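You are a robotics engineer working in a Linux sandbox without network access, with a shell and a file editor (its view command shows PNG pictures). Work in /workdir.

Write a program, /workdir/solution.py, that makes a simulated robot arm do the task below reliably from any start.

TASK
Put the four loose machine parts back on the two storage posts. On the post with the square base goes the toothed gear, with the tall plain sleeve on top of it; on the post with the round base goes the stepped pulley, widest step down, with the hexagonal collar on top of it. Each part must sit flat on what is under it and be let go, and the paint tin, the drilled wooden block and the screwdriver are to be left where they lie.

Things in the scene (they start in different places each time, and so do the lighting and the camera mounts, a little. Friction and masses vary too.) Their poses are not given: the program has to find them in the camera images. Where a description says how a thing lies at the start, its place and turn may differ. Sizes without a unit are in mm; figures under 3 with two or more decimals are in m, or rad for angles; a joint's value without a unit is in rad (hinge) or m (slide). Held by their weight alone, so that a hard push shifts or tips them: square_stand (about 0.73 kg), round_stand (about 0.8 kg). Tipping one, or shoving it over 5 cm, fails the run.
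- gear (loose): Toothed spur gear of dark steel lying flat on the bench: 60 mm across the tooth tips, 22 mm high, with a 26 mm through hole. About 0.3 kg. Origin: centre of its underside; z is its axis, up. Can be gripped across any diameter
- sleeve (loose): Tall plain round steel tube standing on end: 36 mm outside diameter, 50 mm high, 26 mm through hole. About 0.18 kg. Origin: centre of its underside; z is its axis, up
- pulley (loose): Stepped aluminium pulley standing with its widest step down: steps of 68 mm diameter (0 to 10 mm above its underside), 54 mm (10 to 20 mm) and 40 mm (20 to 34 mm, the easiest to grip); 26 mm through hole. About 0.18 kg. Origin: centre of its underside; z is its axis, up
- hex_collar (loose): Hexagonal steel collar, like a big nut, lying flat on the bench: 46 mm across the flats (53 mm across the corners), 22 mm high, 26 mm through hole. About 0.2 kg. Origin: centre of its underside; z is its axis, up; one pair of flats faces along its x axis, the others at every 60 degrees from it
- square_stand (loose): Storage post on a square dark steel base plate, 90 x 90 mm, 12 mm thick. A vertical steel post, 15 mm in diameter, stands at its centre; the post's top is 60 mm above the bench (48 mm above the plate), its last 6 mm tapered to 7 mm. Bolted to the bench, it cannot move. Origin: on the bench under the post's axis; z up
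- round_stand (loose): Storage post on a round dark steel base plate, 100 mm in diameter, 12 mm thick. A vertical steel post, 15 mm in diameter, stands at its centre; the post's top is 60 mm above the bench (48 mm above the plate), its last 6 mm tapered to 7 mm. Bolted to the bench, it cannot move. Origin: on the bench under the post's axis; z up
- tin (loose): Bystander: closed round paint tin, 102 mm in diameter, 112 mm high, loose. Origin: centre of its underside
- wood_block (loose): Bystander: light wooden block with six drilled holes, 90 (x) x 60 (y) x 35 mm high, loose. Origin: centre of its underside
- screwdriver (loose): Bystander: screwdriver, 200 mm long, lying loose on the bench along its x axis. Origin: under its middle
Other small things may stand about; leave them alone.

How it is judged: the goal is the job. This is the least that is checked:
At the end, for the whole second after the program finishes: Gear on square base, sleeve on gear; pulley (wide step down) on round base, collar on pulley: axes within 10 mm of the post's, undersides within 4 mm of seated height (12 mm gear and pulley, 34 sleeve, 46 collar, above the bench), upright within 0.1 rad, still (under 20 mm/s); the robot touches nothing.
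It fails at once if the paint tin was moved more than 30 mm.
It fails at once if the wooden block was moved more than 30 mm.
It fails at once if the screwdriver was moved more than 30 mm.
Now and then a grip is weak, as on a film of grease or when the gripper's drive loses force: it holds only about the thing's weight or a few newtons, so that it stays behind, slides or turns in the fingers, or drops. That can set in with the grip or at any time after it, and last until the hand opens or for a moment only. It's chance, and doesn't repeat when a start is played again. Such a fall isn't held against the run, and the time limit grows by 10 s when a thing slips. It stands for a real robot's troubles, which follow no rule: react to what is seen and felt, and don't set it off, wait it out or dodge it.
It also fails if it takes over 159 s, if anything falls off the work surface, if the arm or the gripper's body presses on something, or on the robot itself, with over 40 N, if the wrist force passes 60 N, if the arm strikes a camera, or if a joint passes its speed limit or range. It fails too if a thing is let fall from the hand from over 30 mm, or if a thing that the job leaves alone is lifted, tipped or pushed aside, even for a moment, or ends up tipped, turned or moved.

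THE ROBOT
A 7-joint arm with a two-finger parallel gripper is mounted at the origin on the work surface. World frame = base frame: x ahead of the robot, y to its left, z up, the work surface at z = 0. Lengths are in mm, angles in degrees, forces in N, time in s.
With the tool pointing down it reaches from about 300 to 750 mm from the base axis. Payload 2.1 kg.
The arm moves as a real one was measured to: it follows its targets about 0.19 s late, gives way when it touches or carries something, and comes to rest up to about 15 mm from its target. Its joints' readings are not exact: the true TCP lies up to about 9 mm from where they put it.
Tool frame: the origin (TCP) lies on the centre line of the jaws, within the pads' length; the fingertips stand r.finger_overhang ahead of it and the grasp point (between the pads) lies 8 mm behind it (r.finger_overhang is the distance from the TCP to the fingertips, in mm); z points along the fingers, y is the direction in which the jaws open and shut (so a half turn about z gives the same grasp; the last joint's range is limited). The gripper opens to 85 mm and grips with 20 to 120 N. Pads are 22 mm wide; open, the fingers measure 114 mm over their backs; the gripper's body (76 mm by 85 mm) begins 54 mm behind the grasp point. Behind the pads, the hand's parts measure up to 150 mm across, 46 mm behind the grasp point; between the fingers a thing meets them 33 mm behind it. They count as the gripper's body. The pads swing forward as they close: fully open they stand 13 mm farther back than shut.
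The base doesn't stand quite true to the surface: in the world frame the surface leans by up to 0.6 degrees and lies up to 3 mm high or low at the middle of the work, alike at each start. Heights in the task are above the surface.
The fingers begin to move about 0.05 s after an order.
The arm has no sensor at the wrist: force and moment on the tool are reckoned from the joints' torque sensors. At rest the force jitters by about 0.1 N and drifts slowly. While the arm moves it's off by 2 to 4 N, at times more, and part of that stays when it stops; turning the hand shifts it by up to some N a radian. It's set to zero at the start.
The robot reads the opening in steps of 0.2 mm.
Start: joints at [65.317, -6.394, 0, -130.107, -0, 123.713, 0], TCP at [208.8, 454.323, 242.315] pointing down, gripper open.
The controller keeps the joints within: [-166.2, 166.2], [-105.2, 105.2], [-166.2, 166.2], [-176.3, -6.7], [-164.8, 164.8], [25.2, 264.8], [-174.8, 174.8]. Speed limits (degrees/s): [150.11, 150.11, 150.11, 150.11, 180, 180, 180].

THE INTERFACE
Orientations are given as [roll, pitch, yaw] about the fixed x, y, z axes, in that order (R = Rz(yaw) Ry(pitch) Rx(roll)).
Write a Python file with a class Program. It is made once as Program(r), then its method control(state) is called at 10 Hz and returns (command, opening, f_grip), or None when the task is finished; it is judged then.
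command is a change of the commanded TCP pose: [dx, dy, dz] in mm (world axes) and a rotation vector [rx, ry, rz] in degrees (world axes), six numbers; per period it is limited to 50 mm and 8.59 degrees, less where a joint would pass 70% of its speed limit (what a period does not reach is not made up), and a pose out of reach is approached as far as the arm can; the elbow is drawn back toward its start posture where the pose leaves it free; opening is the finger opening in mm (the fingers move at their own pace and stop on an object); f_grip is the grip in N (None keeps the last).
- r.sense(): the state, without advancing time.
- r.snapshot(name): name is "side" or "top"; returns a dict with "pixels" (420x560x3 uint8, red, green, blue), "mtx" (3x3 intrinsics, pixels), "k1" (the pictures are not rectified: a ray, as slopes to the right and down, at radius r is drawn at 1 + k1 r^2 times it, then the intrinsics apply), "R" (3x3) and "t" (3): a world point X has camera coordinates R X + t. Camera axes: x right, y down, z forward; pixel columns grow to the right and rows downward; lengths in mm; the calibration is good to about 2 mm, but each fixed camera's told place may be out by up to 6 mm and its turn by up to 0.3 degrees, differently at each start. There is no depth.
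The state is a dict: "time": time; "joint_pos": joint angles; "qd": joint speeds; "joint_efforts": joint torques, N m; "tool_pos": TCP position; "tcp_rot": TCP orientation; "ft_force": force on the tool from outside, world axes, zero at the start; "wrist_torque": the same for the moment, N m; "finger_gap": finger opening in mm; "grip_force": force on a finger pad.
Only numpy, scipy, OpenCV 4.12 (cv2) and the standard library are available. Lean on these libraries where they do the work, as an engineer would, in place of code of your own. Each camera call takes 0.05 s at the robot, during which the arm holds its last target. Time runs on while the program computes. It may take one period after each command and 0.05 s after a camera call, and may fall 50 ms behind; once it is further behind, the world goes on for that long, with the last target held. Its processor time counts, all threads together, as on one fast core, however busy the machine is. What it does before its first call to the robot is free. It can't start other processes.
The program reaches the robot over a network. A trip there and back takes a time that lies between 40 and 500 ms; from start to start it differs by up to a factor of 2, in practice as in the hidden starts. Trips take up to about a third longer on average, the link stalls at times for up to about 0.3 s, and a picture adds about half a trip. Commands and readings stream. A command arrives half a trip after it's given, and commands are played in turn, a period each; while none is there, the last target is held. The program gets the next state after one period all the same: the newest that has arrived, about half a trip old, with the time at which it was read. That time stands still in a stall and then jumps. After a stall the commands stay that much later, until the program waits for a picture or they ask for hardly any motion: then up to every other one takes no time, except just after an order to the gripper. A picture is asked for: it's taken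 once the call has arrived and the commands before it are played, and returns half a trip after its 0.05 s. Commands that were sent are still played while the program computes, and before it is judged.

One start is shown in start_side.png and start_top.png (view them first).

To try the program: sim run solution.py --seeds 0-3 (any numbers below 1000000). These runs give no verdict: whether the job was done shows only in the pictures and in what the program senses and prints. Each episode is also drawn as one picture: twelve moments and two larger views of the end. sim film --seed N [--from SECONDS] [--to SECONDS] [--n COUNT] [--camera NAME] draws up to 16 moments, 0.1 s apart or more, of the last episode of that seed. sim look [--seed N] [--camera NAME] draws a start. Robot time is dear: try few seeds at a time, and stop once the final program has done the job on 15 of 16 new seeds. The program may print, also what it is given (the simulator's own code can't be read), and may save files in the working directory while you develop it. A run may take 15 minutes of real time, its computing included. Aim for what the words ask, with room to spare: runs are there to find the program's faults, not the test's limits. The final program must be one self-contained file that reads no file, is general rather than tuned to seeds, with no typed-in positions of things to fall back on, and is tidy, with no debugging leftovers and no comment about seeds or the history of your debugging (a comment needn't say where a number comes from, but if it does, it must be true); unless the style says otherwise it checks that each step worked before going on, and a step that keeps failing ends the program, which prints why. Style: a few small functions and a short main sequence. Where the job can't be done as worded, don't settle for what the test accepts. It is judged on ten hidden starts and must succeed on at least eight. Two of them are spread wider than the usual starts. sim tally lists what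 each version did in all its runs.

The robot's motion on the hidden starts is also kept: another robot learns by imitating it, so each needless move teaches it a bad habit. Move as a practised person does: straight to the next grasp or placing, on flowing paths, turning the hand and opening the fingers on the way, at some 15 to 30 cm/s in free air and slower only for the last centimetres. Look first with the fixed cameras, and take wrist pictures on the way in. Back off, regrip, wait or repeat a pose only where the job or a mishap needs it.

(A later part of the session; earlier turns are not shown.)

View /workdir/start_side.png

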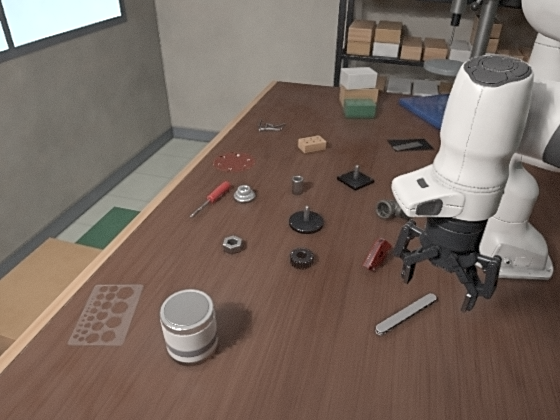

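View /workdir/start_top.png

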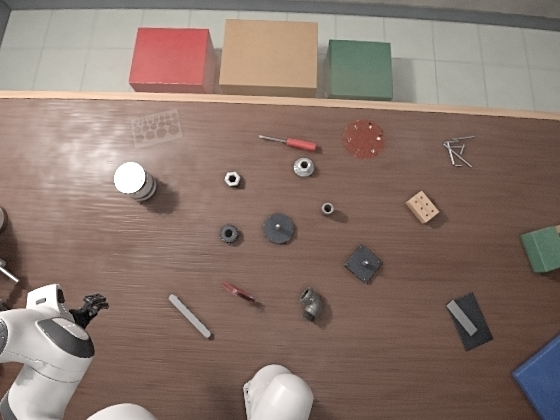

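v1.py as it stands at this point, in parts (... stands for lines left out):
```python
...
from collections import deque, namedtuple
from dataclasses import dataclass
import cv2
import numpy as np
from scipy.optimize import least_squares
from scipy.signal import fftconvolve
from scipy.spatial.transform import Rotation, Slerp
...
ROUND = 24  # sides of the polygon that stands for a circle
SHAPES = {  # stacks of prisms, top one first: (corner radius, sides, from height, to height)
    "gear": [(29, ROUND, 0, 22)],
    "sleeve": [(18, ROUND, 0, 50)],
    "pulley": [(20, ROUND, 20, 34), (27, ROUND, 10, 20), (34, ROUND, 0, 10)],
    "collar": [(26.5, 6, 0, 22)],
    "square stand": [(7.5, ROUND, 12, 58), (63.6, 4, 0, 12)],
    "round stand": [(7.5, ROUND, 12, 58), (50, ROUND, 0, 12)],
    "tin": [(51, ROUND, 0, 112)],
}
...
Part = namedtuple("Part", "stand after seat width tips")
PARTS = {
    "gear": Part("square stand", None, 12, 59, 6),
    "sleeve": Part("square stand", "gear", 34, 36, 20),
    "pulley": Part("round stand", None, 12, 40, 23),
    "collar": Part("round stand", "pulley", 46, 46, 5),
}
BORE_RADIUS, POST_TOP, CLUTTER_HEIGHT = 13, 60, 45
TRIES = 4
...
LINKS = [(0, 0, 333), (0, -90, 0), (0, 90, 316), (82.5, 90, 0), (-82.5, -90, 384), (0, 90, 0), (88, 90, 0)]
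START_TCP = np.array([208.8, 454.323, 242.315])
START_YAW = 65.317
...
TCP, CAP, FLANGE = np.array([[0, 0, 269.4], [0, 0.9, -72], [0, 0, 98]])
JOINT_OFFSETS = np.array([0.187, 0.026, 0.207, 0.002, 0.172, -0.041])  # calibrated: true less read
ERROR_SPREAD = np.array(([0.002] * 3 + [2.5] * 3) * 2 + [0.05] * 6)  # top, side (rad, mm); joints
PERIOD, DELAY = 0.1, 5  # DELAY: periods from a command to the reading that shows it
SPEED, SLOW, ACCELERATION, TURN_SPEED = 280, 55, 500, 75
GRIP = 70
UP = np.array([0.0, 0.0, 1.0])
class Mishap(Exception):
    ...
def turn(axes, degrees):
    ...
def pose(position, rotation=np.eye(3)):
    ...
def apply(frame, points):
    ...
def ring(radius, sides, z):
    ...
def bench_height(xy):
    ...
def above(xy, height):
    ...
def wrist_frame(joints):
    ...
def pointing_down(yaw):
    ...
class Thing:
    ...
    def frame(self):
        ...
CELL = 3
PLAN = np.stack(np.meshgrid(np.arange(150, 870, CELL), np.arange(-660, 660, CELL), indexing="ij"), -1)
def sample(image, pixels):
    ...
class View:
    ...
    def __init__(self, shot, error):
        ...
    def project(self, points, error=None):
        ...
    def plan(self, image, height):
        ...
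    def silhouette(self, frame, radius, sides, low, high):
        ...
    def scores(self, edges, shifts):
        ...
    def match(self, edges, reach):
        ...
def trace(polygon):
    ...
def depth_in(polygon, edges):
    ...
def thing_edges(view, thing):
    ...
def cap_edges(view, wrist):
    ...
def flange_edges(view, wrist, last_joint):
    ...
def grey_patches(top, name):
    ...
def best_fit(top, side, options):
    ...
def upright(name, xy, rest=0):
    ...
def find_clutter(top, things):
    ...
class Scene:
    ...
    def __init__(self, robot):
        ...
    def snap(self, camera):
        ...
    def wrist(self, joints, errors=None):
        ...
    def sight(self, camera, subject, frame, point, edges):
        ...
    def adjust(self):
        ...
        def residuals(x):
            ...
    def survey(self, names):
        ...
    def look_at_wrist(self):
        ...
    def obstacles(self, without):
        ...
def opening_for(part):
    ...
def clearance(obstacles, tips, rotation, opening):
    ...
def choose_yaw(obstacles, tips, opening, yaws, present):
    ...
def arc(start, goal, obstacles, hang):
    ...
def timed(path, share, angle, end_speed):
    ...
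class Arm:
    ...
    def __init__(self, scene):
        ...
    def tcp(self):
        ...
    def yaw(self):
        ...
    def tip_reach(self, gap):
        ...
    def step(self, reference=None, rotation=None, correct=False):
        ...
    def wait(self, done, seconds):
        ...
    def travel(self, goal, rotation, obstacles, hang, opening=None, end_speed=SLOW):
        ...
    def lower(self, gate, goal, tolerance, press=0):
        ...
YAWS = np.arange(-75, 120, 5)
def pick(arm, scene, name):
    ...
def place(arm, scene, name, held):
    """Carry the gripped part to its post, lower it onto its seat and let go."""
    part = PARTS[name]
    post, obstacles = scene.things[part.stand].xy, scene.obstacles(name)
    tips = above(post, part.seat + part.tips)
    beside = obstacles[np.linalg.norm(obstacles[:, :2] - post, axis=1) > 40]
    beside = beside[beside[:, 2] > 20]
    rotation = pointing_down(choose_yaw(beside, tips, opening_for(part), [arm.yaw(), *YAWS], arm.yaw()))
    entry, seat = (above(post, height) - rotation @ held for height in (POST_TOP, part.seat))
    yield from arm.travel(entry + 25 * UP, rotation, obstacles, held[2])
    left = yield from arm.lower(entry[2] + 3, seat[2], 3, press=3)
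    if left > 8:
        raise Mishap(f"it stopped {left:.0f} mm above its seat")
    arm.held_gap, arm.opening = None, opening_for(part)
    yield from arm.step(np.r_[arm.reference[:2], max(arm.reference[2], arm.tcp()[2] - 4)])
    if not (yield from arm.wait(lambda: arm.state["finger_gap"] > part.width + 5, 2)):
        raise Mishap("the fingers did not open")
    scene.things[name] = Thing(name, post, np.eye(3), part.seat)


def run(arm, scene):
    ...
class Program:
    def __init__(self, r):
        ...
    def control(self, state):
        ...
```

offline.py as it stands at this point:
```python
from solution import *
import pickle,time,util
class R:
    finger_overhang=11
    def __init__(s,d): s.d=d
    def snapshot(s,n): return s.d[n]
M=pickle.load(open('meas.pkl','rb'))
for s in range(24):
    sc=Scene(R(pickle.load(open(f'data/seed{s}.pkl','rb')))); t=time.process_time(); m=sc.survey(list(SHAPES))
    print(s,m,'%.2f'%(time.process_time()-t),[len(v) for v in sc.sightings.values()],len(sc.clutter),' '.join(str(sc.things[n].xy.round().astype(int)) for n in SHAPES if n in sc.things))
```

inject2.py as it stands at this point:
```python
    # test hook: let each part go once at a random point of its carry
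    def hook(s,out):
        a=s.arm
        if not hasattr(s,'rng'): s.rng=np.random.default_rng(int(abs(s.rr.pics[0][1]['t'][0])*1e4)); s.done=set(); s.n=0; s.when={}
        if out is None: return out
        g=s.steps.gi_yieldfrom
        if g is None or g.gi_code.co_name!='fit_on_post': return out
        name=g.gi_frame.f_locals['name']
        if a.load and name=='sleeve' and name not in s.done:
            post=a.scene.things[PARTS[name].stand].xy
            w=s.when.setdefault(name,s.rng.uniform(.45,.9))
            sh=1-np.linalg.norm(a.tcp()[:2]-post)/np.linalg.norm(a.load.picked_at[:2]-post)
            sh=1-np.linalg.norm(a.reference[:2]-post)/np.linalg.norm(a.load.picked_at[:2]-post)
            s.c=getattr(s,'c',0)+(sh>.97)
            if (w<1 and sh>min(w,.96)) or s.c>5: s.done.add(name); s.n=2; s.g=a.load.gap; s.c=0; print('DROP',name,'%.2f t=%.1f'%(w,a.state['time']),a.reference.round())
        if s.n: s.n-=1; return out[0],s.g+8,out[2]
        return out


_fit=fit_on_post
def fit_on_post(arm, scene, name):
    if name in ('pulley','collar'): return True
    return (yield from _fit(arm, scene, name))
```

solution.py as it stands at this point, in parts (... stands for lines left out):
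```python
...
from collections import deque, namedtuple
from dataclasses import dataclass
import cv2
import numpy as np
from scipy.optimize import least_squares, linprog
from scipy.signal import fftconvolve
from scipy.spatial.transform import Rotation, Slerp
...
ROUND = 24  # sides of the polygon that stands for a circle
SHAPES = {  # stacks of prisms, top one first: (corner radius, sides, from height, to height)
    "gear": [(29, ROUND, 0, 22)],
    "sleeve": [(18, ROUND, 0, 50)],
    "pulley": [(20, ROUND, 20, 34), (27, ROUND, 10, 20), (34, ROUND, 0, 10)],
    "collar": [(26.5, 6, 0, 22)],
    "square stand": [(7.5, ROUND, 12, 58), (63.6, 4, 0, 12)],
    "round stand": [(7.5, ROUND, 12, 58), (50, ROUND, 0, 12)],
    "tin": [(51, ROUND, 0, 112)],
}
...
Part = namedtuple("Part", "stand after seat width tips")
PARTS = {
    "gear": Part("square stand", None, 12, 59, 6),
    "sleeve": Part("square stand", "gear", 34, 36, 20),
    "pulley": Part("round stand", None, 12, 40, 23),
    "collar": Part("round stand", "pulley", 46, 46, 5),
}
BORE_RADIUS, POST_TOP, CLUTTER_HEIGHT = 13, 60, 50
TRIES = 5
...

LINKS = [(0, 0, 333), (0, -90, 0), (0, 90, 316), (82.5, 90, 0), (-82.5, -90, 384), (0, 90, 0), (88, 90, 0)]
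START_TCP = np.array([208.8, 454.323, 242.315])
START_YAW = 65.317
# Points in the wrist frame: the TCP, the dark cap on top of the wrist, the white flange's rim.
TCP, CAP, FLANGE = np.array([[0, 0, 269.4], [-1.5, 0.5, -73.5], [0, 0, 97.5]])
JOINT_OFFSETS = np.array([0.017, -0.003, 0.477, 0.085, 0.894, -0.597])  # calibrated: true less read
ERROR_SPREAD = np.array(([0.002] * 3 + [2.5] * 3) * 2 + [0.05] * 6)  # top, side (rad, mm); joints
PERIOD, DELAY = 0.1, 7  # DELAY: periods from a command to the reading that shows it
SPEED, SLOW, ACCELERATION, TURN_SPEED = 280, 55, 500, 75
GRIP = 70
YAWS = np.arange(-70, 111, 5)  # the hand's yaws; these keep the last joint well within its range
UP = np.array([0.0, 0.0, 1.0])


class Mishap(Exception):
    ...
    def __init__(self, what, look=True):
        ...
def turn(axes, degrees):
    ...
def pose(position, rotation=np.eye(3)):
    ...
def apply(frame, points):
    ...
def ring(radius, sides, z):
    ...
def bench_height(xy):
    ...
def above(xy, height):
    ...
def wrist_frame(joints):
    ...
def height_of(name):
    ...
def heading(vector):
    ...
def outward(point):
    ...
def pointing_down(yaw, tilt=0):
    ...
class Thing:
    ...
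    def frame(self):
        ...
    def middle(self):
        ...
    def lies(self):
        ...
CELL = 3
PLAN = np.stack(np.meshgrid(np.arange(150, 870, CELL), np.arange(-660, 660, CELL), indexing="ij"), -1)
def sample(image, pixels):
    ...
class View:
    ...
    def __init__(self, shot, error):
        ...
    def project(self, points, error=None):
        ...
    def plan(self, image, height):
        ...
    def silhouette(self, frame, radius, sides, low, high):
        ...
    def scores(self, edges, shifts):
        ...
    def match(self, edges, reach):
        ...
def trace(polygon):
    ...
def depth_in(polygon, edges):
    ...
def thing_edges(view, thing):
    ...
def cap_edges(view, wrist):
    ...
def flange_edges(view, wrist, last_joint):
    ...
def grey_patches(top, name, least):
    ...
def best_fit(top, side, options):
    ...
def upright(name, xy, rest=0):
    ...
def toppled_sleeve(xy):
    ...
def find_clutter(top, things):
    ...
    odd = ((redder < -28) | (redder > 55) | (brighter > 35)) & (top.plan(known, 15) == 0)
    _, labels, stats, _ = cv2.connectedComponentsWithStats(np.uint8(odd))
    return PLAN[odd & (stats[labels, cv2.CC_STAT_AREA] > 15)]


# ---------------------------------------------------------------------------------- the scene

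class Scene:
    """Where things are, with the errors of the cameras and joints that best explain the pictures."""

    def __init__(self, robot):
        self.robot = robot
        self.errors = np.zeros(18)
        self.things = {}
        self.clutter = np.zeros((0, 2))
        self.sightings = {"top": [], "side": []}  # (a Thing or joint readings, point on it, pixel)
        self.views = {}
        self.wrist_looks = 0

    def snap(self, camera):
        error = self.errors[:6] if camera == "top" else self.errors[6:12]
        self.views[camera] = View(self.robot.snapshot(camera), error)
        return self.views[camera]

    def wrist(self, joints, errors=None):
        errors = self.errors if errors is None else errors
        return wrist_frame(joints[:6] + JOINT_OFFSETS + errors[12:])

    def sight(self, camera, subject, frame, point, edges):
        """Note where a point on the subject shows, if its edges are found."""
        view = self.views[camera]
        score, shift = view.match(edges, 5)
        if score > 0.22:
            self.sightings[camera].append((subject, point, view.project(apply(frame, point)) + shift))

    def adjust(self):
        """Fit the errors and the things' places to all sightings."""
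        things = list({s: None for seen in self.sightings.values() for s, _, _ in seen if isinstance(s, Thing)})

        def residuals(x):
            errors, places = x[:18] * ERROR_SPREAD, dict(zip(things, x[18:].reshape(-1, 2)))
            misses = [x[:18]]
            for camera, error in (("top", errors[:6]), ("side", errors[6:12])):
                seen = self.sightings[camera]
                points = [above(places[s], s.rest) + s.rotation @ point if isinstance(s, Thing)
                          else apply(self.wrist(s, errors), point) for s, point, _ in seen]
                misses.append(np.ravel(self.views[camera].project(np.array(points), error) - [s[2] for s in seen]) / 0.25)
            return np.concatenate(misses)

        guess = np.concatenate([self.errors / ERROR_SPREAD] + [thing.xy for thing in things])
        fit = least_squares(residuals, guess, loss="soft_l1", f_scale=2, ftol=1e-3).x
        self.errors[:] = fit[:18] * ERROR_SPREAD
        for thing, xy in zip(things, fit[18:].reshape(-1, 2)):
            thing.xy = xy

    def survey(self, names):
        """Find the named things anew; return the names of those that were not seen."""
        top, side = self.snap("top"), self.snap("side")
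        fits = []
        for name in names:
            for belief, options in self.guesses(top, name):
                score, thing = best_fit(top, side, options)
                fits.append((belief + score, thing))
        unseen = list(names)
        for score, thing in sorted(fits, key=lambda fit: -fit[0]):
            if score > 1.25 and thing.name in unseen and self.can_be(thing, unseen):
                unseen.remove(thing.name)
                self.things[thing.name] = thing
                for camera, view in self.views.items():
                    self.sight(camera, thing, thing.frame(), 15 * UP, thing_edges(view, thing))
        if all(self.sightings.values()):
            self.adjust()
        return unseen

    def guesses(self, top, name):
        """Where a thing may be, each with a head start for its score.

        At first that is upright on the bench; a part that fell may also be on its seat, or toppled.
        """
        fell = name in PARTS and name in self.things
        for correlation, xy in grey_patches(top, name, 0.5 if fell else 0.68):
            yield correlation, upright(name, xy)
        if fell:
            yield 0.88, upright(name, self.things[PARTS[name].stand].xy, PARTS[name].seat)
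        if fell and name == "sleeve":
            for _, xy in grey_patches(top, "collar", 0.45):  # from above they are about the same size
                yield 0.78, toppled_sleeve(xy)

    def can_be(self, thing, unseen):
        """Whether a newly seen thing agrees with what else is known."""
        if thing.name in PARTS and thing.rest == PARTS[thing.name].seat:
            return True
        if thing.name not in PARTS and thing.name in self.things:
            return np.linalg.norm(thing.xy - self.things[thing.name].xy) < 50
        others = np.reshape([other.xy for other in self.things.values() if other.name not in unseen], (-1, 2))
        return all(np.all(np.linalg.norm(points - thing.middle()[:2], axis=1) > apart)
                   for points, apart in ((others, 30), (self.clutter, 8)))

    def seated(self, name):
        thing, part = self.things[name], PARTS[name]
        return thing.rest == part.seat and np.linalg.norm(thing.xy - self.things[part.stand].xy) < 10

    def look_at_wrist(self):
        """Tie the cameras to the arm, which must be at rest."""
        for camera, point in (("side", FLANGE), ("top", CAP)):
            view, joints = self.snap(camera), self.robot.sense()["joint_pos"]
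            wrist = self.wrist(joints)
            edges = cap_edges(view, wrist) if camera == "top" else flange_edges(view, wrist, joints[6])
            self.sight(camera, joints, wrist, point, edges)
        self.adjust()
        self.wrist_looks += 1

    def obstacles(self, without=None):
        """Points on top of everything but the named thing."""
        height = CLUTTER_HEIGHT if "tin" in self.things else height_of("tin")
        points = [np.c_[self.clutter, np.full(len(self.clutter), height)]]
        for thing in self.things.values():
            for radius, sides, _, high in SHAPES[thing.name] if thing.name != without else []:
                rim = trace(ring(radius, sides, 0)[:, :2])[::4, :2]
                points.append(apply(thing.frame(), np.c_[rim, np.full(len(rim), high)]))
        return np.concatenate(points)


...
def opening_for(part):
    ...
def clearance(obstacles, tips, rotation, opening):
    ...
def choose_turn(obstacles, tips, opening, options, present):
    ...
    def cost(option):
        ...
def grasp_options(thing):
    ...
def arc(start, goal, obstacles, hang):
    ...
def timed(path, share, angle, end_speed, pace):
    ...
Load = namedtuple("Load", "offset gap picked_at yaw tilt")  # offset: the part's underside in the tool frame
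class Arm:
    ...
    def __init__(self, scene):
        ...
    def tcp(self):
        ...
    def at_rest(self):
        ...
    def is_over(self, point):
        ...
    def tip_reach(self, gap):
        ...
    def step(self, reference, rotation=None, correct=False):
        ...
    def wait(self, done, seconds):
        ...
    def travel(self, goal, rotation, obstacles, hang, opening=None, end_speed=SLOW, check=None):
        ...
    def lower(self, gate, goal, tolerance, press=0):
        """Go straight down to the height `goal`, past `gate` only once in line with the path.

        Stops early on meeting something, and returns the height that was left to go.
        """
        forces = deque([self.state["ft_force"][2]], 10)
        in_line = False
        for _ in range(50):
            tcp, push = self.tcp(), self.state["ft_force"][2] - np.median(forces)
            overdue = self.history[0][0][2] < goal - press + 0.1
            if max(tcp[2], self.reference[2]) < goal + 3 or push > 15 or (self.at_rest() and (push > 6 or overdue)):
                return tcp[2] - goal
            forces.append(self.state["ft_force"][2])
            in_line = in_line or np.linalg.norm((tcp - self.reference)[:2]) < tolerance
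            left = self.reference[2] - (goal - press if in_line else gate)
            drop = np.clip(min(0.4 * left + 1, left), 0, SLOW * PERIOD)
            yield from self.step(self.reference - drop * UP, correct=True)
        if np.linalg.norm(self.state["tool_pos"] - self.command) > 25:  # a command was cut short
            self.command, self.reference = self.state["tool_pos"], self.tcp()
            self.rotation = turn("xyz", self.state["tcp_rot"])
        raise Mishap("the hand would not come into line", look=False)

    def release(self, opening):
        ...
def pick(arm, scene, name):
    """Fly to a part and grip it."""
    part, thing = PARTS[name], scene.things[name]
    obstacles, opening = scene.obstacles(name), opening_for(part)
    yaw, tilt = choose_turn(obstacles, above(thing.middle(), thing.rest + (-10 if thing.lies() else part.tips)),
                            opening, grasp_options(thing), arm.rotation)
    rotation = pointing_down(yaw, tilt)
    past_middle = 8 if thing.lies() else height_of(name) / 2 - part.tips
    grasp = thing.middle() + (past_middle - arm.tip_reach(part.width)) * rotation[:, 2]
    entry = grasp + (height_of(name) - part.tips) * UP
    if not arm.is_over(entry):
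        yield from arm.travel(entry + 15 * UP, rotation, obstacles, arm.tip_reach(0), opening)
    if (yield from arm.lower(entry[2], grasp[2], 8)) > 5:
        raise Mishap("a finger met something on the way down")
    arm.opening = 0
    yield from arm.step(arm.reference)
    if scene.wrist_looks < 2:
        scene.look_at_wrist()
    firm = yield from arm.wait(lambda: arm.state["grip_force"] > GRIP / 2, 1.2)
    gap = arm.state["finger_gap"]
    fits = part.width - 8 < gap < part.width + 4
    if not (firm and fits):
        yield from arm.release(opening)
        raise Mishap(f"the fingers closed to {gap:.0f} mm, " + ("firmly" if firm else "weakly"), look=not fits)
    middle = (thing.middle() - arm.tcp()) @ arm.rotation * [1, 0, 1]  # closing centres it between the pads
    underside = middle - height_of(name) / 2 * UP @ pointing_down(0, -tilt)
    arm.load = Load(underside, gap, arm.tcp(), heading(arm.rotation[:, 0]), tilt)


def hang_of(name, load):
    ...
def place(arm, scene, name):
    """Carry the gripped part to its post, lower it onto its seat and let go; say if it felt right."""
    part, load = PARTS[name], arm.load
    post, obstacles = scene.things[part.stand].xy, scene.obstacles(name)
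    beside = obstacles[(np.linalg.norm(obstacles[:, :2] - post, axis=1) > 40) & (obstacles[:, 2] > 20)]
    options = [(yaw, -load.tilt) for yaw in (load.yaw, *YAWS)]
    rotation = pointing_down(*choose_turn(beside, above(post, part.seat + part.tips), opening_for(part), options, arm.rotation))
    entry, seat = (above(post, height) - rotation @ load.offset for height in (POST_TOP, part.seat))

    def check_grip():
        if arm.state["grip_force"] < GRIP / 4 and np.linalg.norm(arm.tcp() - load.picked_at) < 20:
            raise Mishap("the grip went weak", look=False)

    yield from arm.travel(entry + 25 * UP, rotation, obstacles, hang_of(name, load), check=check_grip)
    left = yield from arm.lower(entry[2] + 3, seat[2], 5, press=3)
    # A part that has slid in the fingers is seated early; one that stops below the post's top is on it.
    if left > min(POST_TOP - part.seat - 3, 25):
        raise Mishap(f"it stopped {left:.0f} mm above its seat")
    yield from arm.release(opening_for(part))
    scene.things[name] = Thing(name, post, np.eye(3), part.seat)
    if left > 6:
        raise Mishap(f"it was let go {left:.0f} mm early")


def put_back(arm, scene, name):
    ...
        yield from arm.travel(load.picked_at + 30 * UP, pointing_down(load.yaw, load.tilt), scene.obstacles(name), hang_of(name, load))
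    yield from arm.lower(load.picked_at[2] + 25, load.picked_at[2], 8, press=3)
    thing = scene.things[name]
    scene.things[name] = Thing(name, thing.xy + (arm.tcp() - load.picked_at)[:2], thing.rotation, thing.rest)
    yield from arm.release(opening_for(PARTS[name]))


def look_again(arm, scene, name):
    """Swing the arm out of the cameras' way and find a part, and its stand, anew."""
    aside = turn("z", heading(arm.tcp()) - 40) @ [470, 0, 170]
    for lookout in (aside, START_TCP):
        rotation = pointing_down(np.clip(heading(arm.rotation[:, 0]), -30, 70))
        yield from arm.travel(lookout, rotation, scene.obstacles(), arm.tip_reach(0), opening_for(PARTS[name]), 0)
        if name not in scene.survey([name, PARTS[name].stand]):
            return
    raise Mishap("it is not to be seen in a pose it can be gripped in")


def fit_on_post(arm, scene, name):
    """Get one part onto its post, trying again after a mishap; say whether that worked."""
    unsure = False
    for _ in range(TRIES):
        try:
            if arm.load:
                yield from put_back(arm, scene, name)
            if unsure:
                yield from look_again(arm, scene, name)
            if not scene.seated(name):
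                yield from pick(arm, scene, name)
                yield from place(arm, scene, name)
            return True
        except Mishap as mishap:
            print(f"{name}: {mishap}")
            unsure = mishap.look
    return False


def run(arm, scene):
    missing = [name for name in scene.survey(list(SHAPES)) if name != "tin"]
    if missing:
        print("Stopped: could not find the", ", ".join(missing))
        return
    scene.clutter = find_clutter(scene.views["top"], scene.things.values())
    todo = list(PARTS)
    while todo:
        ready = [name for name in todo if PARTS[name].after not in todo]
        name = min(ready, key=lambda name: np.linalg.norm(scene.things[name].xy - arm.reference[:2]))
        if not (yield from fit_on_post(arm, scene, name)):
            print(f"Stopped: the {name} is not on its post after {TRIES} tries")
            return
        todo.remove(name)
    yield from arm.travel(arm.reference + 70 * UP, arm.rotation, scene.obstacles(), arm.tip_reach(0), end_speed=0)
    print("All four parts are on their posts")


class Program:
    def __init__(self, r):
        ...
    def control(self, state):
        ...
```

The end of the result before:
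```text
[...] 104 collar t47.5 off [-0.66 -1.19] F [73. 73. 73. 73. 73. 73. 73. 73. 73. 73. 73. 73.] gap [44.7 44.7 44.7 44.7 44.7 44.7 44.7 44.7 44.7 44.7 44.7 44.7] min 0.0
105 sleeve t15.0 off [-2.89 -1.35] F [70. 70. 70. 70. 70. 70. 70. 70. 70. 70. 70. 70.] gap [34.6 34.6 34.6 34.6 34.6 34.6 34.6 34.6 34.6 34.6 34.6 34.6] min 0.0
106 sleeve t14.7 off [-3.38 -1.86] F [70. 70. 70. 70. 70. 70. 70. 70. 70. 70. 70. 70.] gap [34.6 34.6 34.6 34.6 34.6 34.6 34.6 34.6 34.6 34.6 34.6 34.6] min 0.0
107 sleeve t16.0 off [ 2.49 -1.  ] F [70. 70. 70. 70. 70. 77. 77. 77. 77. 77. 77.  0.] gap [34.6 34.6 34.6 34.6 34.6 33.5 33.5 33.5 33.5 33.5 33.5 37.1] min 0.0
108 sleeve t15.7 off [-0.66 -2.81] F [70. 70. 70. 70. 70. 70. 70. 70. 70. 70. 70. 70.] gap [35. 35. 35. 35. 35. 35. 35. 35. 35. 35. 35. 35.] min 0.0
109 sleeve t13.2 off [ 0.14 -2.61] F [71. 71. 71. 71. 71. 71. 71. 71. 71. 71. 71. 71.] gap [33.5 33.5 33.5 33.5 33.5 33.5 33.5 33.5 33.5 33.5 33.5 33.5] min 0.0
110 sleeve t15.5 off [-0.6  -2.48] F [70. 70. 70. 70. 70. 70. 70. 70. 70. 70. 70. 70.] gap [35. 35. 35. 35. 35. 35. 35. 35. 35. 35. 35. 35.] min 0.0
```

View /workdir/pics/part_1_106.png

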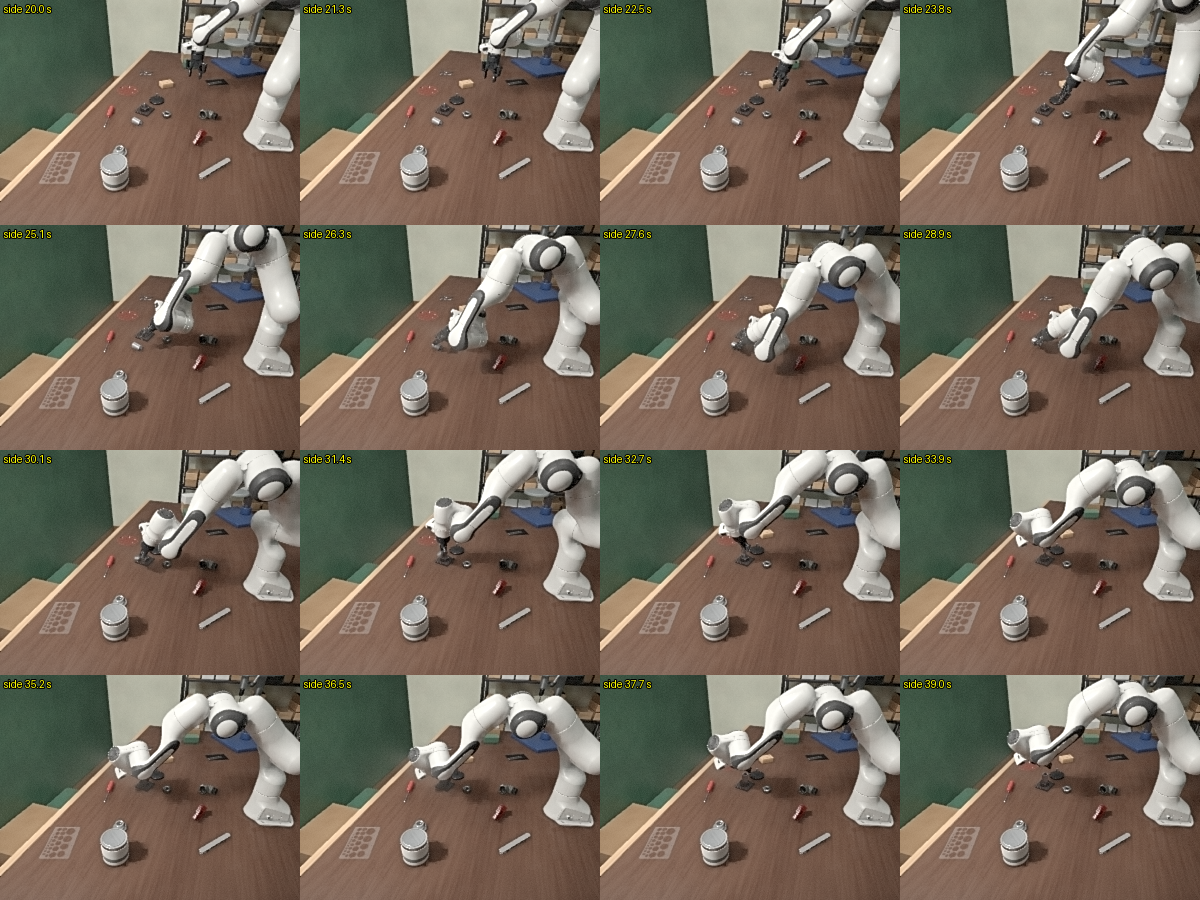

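```bash
cd /workdir; cat > first.py <<'E'
import pickle,sys,numpy as np,util,cv2
from solution import *
class R:
    def __init__(s,d): s.d=d
    def snapshot(s,n): return s.d[n]
def wrist(sc,cam,shot,q,reach=5):
    sc.robot.d={cam:shot}; v=sc.snap(cam); w=sc.wrist(q); e=cap_edges(v,w) if cam=='top' else flange_edges(v,w,q[6])
    score,shift=v.match(e,reach); p=CAP if cam=='top' else FLANGE
    if score>.22: sc.sightings[cam].append((q,p,v.project(apply(w,p))+shift))
    return score,shift
E={};ims=[]
for s in [*range(20),*range(100,111)]:
    log,pics,err=pickle.load(open(f'logs/run{s}.pkl','rb'))
    looks=[p for i in range(len(pics)-1) if pics[i][0]=='side' and pics[i+1][0]=='top' and pics[i+1][2]['time']-pics[i][2]['time']<.8 and i>1 and pics[i][2]['tool_pos'][2]<50 for p in pics[i:i+2]]
    def est(start,n):
        sc=Scene(R({p[0]:p[1] for p in pics[:2]})); sc.survey(list(SHAPES))
        if start:
            r=[wrist(sc,c,shot,st['joint_pos'],8) for c,shot,st in pics[:2]]
            if n==0: print(s,[(round(float(a),2),b) for a,b in r])
        for c,shot,st in looks[:2*n]: wrist(sc,c,shot,st['joint_pos'])
        sc.adjust(); q=looks[0][2]['joint_pos']
        return np.array([sc.things[k].xy for k in list(SHAPES)[:6]])-apply(sc.wrist(q),TCP)[:2]
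    ref=est(0,2)
    for k in ((0,0),(1,0),(0,1),(1,1),(1,2)): E.setdefault(k,[]).append(est(*k)-ref)
for k,e in E.items(): e=np.array(e); print(k,'mean',e.mean((0,1)),'sd',e.std((0,1)),'worst',np.sort(np.linalg.norm(e,axis=2).max(1))[-5:])
E
OMP_NUM_THREADS=1 python3 first.py
```

```text
0 [(0.27, array([-0.75, -1.5 ])), (0.45, array([-3.95, -0.75]))]
1 [(0.48, array([0.75, 0.2 ])), (0.6, array([-0.75,  0.95]))]
2 [(0.44, array([ 0. , -3.2])), (0.51, array([-4.1, -0.2]))]
3 [(0.45, array([-0.95, -0.4 ])), (0.51, array([-0.75,  0.55]))]
4 [(0.33, array([0.2, 0.2])), (0.41, array([-1.5 , -0.95]))]
5 [(0.45, array([ 0.95, -0.35])), (0.62, array([ 0. , -1.7]))]
6 [(0.27, array([-0.95,  1.1 ])), (0.51, array([2.05, 0.35]))]
7 [(0.26, array([1.5 , 2.45])), (0.48, array([ 0.95, -1.9 ]))]
8 [(0.43, array([1.7 , 0.75])), (0.36, array([-1.7 , -2.65]))]
9 [(0.41, array([ 0.55, -2.05])), (0.53, array([-3.55, -1.15]))]
10 [(0.35, array([ 0.35, -0.75])), (0.44, array([ 0.4, -1.5]))]
11 [(0.36, array([ 0.95, -0.55])), (0.5, array([-1.5, -3.4]))]
12 [(0.47, array([0.4, 0.4])), (0.57, array([0.75, 0.  ]))]
13 [(0.44, array([0.2, 0.4])), (0.56, array([-0.35, -3.  ]))]
14 [(0.31, array([-0.2 ,  0.95])), (0.55, array([0.2 , 0.95]))]
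15 [(0.46, array([-1.5,  1.3])), (0.56, array([0.95, 0.75]))]
16 [(0.32, array([2.45, 0.55])), (0.5, array([-0.2, -2.8]))]
17 [(0.35, array([-0.95,  1.3 ])), (0.5, array([3.4, 1.7]))]
18 [(0.4, array([ 0.4, -1.1])), (0.59, array([-0.35,  0.  ]))]
19 [(0.33, array([ 0.4, -3. ])), (0.57, array([-3.95,  0.4 ]))]
100 [(0.28, array([1.3, 0.2])), (0.51, array([-1.3, -1.9]))]
101 [(0.32, array([1.1 , 0.95])), (0.54, array([0., 0.]))]
102 [(0.38, array([ 0.95, -0.55])), (0.5, array([-3.2 , -0.75]))]
103 [(0.3, array([-1.5,  1.7])), (0.54, array([2.25, 1.3 ]))]
104 [(0.27, array([-0.55,  1.5 ])), (0.59, array([3. , 0.2]))]
105 [(0.32, array([-0.55, -3.2 ])), (0.57, array([-3.  ,  0.75]))]
106 [(0.34, array([0.55, 0.4 ])), (0.56, array([-0.95,  0.95]))]
107 [(0.31, array([0.2 , 0.75])), (0.49, array([0.2, 0.2]))]
108 [(0.26, array([ 0.75, -2.25])), (0.58, array([-1.5, -2.6]))]
109 [(0.42, array([-0.4,  1.3])), (0.62, array([ 0.95, -0.95]))]
110 [(0.37, array([-2.05,  2.8 ])), (0.64, array([1.5, 0. ]))]
(0, 0) mean [0.07 0.85] sd [2.57 2.62] worst [5.34 5.45 7.47 8.02 8.25]
(1, 0) mean [-0.52  1.54] sd [1.69 1.68] worst [4.28 4.5  4.96 5.9  6.25]
(0, 1) mean [0.02 0.01] sd [0.41 0.64] worst [1.76 1.77 1.86 2.02 2.23]
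(1, 1) mean [-0.12  0.23] sd [0.48 0.75] worst [1.97 2.01 2.15 2.93 3.06]
(1, 2) mean [-0.03  0.19] sd [0.33 0.5 ] worst [1.65 1.82 1.85 1.88 1.95]
```

```bash
cd /workdir; python3 - <<'E'
s=open('solution.py').read()
def rep(a,b):
    global s
    assert a in s,a
    s=s.replace(a,b)
a=s.index('    def sight(self'); b=s.index('    def adjust(')
s=s[:a]+'''    def sight(self, camera, subject, frame, point, edges, spread=0.25):
        """Note where a point on the subject shows; say whether its edges were found."""
        view = self.views[camera]
        score, shift = view.match(edges, 6)
        if score > 0.22:
            self.sightings[camera].append(Sighting(subject, point, view.project(apply(frame, point)) + shift, spread))
        return score > 0.22

    def sight_wrist(self, camera, spread=0.25):
        """Note where the wrist shows in the camera's last picture. The arm must be at rest."""
        view, joints = self.views[camera], self.robot.sense()["joint_pos"]
        wrist = self.wrist(joints)
        if camera == "top":
            return self.sight(camera, joints, wrist, CAP, cap_edges(view, wrist), spread)
        return self.sight(camera, joints, wrist, FLANGE, flange_edges(view, wrist, joints[6]), spread)

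'''+s[b:]
a=s.index('    def adjust('); b=s.index('    def guesses(')
s=s[:a]+'''    def adjust(self):
        """Fit the errors and the things' places to all sightings."""
        things = list({s.subject: None for seen in self.sightings.values() for s in seen if isinstance(s.subject, Thing)})

        def residuals(x):
            errors, places = x[:18] * ERROR_SPREAD, dict(zip(things, x[18:].reshape(-1, 2)))
            misses = [x[:18]]
            for camera, seen in self.sightings.items():
                points = [above(places[subject], subject.rest) + subject.rotation @ point if isinstance(subject, Thing)
                          else apply(self.wrist(subject, errors), point) for subject, point, _, _ in seen]
                pixels = self.views[camera].project(np.reshape(points, (-1, 3)), errors[CAMERAS[camera]])
                misses += [(pixel - s.pixel) / s.spread for pixel, s in zip(pixels, seen)]
            return np.concatenate(misses)

        guess = np.concatenate([self.errors / ERROR_SPREAD] + [thing.xy for thing in things])
        fit = least_squares(residuals, guess, loss="soft_l1", f_scale=2, ftol=1e-3).x
        self.errors[:] = fit[:18] * ERROR_SPREAD
        for thing, xy in zip(things, fit[18:].reshape(-1, 2)):
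            thing.xy = xy

    def find(self, names, least):
        """Take pictures and find the named things in them; return the names of those not seen."""
        top, side = self.snap("top"), self.snap("side")
        fits = []
        for name in names:
            for head_start, options in self.guesses(top, name):
                score, thing = best_fit(top, side, options)
                fits.append((head_start + score, thing))
        unseen = list(names)
        for score, thing in sorted(fits, key=lambda fit: -fit[0]):
            if score > least and thing.name in unseen and self.can_be(thing, unseen):
                unseen.remove(thing.name)
                self.things[thing.name] = thing
                for camera, view in self.views.items():
                    self.sight(camera, thing, thing.frame(), 15 * UP, thing_edges(view, thing))
        return unseen

    def survey(self):
        """The first look at the bench; return the names of the things not seen."""
        unseen = self.find(SHAPES, 1.05)
        for camera in CAMERAS:
            self.sight_wrist(camera, 0.6)  # it stands at the pictures' rims, where it fits less well
        self.adjust()
        self.clutter = find_clutter(self.views["top"], self.things.values())
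        return unseen

    def find_again(self, name):
        """Look for a part that may have moved, and for its stand; say whether the part was seen."""
        unseen = self.find([name, PARTS[name].stand], 1.25)
        self.adjust()
        return name not in unseen

    def tie_to_arm(self):
        """Refine the estimates with pictures of the wrist among the things."""
        found = []
        for camera in ("side", "top"):
            self.snap(camera)
            found.append(self.sight_wrist(camera))
        self.adjust()
        self.tied = all(found)

'''+s[b:]
a=s.index('    def look_at_wrist('); b=s.index('    def obstacles(')
s=s[:a]+s[b:]
rep("self.wrist_looks = 0","self.tied = False")
rep('''{"top": [], "side": []}  # (a Thing or joint readings, point on it, pixel)''','''{camera: [] for camera in CAMERAS}''')
rep('''        error = self.errors[:6] if camera == "top" else self.errors[6:12]
        self.views[camera] = View(self.robot.snapshot(camera), error)
''','''        self.views[camera] = View(self.robot.snapshot(camera), self.errors[CAMERAS[camera]])
''')
rep('''class Scene:''','''# subject: a Thing, or the joint readings that place the wrist; spread: in pixels
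Sighting = namedtuple("Sighting", "subject point pixel spread")


class Scene:''')
rep('''ERROR_SPREAD = np.array(([0.002] * 3 + [2.5] * 3) * 2 + [0.05] * 6)  # top, side (rad, mm); joints
''','''# Errors estimated in each run: either camera's turn (rad) and shift, then six joints' further offsets.
ERROR_SPREAD = np.array(([0.002] * 3 + [2.5] * 3) * 2 + [0.05] * 6)
CAMERAS = {"top": slice(0, 6), "side": slice(6, 12)}
''')
rep("0.5 if fell else 0.68","0.5 if fell else 0.62")
rep('''    if scene.wrist_looks < 2:
        scene.look_at_wrist()
    firm = yield from arm.wait(lambda: arm.state["grip_force"] > GRIP / 2, 1.2)
''','''    if not scene.tied:
        scene.tie_to_arm()
    yield from arm.wait(lambda: arm.state["grip_force"] > 1, 2)
    firm = yield from arm.wait(lambda: arm.state["grip_force"] > GRIP / 2, 0.3)
''')
rep("overdue = self.history[0][0][2] < goal - press + 0.1","overdue = all(reference[2] < goal - press + 0.1 for reference, _ in self.history)")
a=s.index('def look_again('); b=s.index('    todo = list(PARTS)')
s=s[:a]+'''def look_again(arm, scene, name):
    """Swing the arm out of the cameras' way and find a part anew; say whether it was seen."""
    yield from arm.release(opening_for(PARTS[name]))  # emptied fingers may have closed on the post
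    rotation = pointing_down(np.clip(heading(arm.rotation[:, 0]), -30, 70))
    for lookout in (turn("z", heading(arm.tcp()) - 40) @ [470, 0, 170], START_TCP):
        yield from arm.travel(lookout, rotation, scene.obstacles(), arm.tip_reach(0), end_speed=0)
        if scene.find_again(name):
            return True
    return False


def fit_on_post(arm, scene, name):
    """Get one part onto its post, trying again after a mishap; return why that failed, or None."""
    look = False
    for _ in range(TRIES):
        try:
            if arm.load:
                yield from put_back(arm, scene, name)
            if look and not (yield from look_again(arm, scene, name)):
                return "is not to be seen in a pose in which it can be gripped"
            if not scene.seated(name):
                yield from pick(arm, scene, name)
                yield from place(arm, scene, name)
            return None
        except Mishap as mishap:
            print(f"{name}: {mishap}")
            look = mishap.look
    return f"is not on its post after {TRIES} tries"


def run(arm, scene):
    missing = [name for name in scene.survey() if name != "tin"]
    if missing:
        print("Stopped: could not find the", ", ".join(missing))
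        return
'''+s[b:]
rep('''        if not (yield from fit_on_post(arm, scene, name)):
            print(f"Stopped: the {name} is not on its post after {TRIES} tries")
''','''        failure = yield from fit_on_post(arm, scene, name)
        if failure:
            print(f"Stopped: the {name} {failure}")
''')
rep("lower it onto its seat and let go; say if it felt right.","lower it onto its seat and let go.")
open('solution.py','w').write(s)
E
sed -i "s/('pulley','collar'): return True/('pulley','collar'): return None/" inject2.py
cat > margins.py <<'E'
import pickle,sys,numpy as np,util,cv2,time,os
import solution as S
from solution import *
class R:
    def __init__(s,d): s.d=d
    def snapshot(s,n): return s.d[n]
    def sense(s): return dict(joint_pos=np.array([65.317,-6.274,0,-130.127,0,123.722,0]))
bf=S.best_fit;gs=Scene.guesses
seeds=[s for a in sys.argv[1].split(',') for s in (range(int(a.split('-')[0]),int(a.split('-')[-1])+1))]
for s in seeds:
    d=pickle.load(open(f'data/seed{s}.pkl','rb')) if os.path.exists(f'data/seed{s}.pkl') else {p[0]:p[1] for p in pickle.load(open(f'logs/run{s}.pkl','rb'))[1][:2]}
    fits=[];hs=[]
    def g(self,top,name):
        for h,o in gs(self,top,name): hs.append(h); yield h,o
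    def b(*a): r=bf(*a); fits.append((r[0]+hs[-1],hs[-1],r[1])); return r
    Scene.guesses=g;S.best_fit=b
    sc=Scene(R(d));t=time.process_time();un=sc.survey();t=time.process_time()-t
    good={th.name:(v,h) for v,h,th in fits if th is sc.things.get(th.name)}
    mar=[]
    for v,h,th in fits:
        if th is sc.things.get(th.name): continue
        at=[n for n,o in sc.things.items() if np.linalg.norm(o.xy-th.xy)<30]
        mar.append((max([good[th.name][0]]+[good[n][0] for n in at])-v,th.name,at))
    res=[(np.linalg.norm(sc.views[c].project(apply(x.subject.frame(),x.point))-x.pixel).round(1),c,x.subject.name) for c in CAMERAS for x in sc.sightings[c] if isinstance(x.subject,Thing)]
    m=min(mar);print(s,un,'%.2fs'%t,'lowest %.2f ncc %.2f'%(min(v[0] for v in good.values()),min(v[1] for v in good.values())),'margin %.2f'%m[0],m[1:],'res %.1f %s %s'%max(res),len(res))
E
OMP_NUM_THREADS=1 python3 margins.py 0-23,100-110
```

```text
0 [] 0.72s lowest 1.49 ncc 0.80 margin 0.17 ('gear', ['collar']) res 0.5 side collar 14
1 [] 0.67s lowest 1.59 ncc 0.80 margin 0.20 ('gear', ['pulley']) res 0.4 top collar 14
2 [] 0.66s lowest 1.49 ncc 0.83 margin 0.16 ('gear', ['collar']) res 1.0 top square stand 14
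3 [] 0.56s lowest 1.60 ncc 0.85 margin 0.14 ('gear', ['collar']) res 0.4 side pulley 14
4 [] 0.65s lowest 1.43 ncc 0.75 margin 0.15 ('gear', ['pulley']) res 0.3 top square stand 13
5 [] 0.63s lowest 1.60 ncc 0.84 margin 0.21 ('gear', ['collar']) res 0.8 side sleeve 14
6 [] 0.60s lowest 1.48 ncc 0.85 margin 0.17 ('gear', ['collar']) res 0.4 side round stand 14
7 [] 0.65s lowest 1.58 ncc 0.82 margin 0.09 ('gear', ['collar']) res 0.4 side gear 14
8 [] 0.72s lowest 1.64 ncc 0.81 margin 0.03 ('gear', ['collar']) res 0.3 side sleeve 14
9 [] 0.63s lowest 1.61 ncc 0.86 margin 0.22 ('gear', ['collar']) res 0.5 side sleeve 14
10 [] 0.58s lowest 1.53 ncc 0.86 margin 0.06 ('gear', ['collar']) res 0.3 side square stand 14
11 [] 0.63s lowest 1.60 ncc 0.85 margin 0.17 ('gear', ['pulley']) res 0.4 side square stand 14
12 [] 0.60s lowest 1.51 ncc 0.85 margin 0.24 ('gear', ['pulley']) res 0.8 side sleeve 14
13 [] 0.66s lowest 1.54 ncc 0.82 margin 0.18 ('gear', ['collar']) res 0.3 top tin 14
14 [] 0.64s lowest 1.58 ncc 0.85 margin 0.11 ('gear', ['pulley']) res 0.5 top gear 14
15 [] 0.69s lowest 1.62 ncc 0.86 margin 0.09 ('gear', ['pulley']) res 0.3 top tin 14
16 [] 0.70s lowest 1.51 ncc 0.85 margin 0.22 ('gear', ['collar']) res 0.3 top tin 14
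17 [] 0.63s lowest 1.61 ncc 0.84 margin 0.15 ('gear', ['collar']) res 0.5 top square stand 14
18 [] 0.61s lowest 1.58 ncc 0.81 margin 0.12 ('gear', ['collar']) res 0.4 top round stand 14
19 [] 0.63s lowest 1.62 ncc 0.88 margin 0.20 ('gear', ['pulley']) res 0.5 top round stand 14
20 [] 0.63s lowest 1.54 ncc 0.81 margin 0.19 ('gear', ['pulley']) res 0.3 top gear 14
21 [] 0.66s lowest 1.37 ncc 0.87 margin 0.16 ('gear', ['collar']) res 1.5 top tin 14
22 [] 0.66s lowest 1.54 ncc 0.81 margin 0.28 ('gear', ['pulley']) res 0.3 top square stand 13
23 [] 0.64s lowest 1.66 ncc 0.86 margin 0.17 ('gear', ['collar']) res 0.3 top pulley 14
100 [] 0.65s lowest 1.47 ncc 0.82 margin 0.16 ('gear', ['pulley']) res 0.3 top round stand 14
101 [] 0.63s lowest 1.61 ncc 0.87 margin 0.18 ('gear', ['collar']) res 1.2 side pulley 14
102 [] 0.69s lowest 1.57 ncc 0.87 margin 0.10 ('gear', ['pulley']) res 0.3 side pulley 14
103 [] 0.60s lowest 1.54 ncc 0.85 margin 0.23 ('gear', ['collar']) res 0.3 top round stand 14
104 [] 0.60s lowest 1.57 ncc 0.86 margin 0.15 ('gear', ['collar']) res 0.3 side pulley 14
105 [] 0.67s lowest 1.47 ncc 0.82 margin 0.15 ('gear', ['pulley']) res 0.9 top square stand 14
106 [] 0.69s lowest 1.55 ncc 0.80 margin 0.16 ('gear', ['collar']) res 0.8 top tin 14
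107 [] 0.66s lowest 1.41 ncc 0.81 margin 0.11 ('gear', ['collar']) res 0.3 top tin 13
108 [] 0.67s lowest 1.67 ncc 0.82 margin 0.09 ('gear', ['collar']) res 0.4 side collar 14
109 [] 0.64s lowest 1.51 ncc 0.76 margin 0.11 ('gear', ['collar']) res 0.5 top square stand 14
110 [] 0.76s lowest 1.56 ncc 0.86 margin 0.16 ('collar', ['gear']) res 1.6 top tin 14
```

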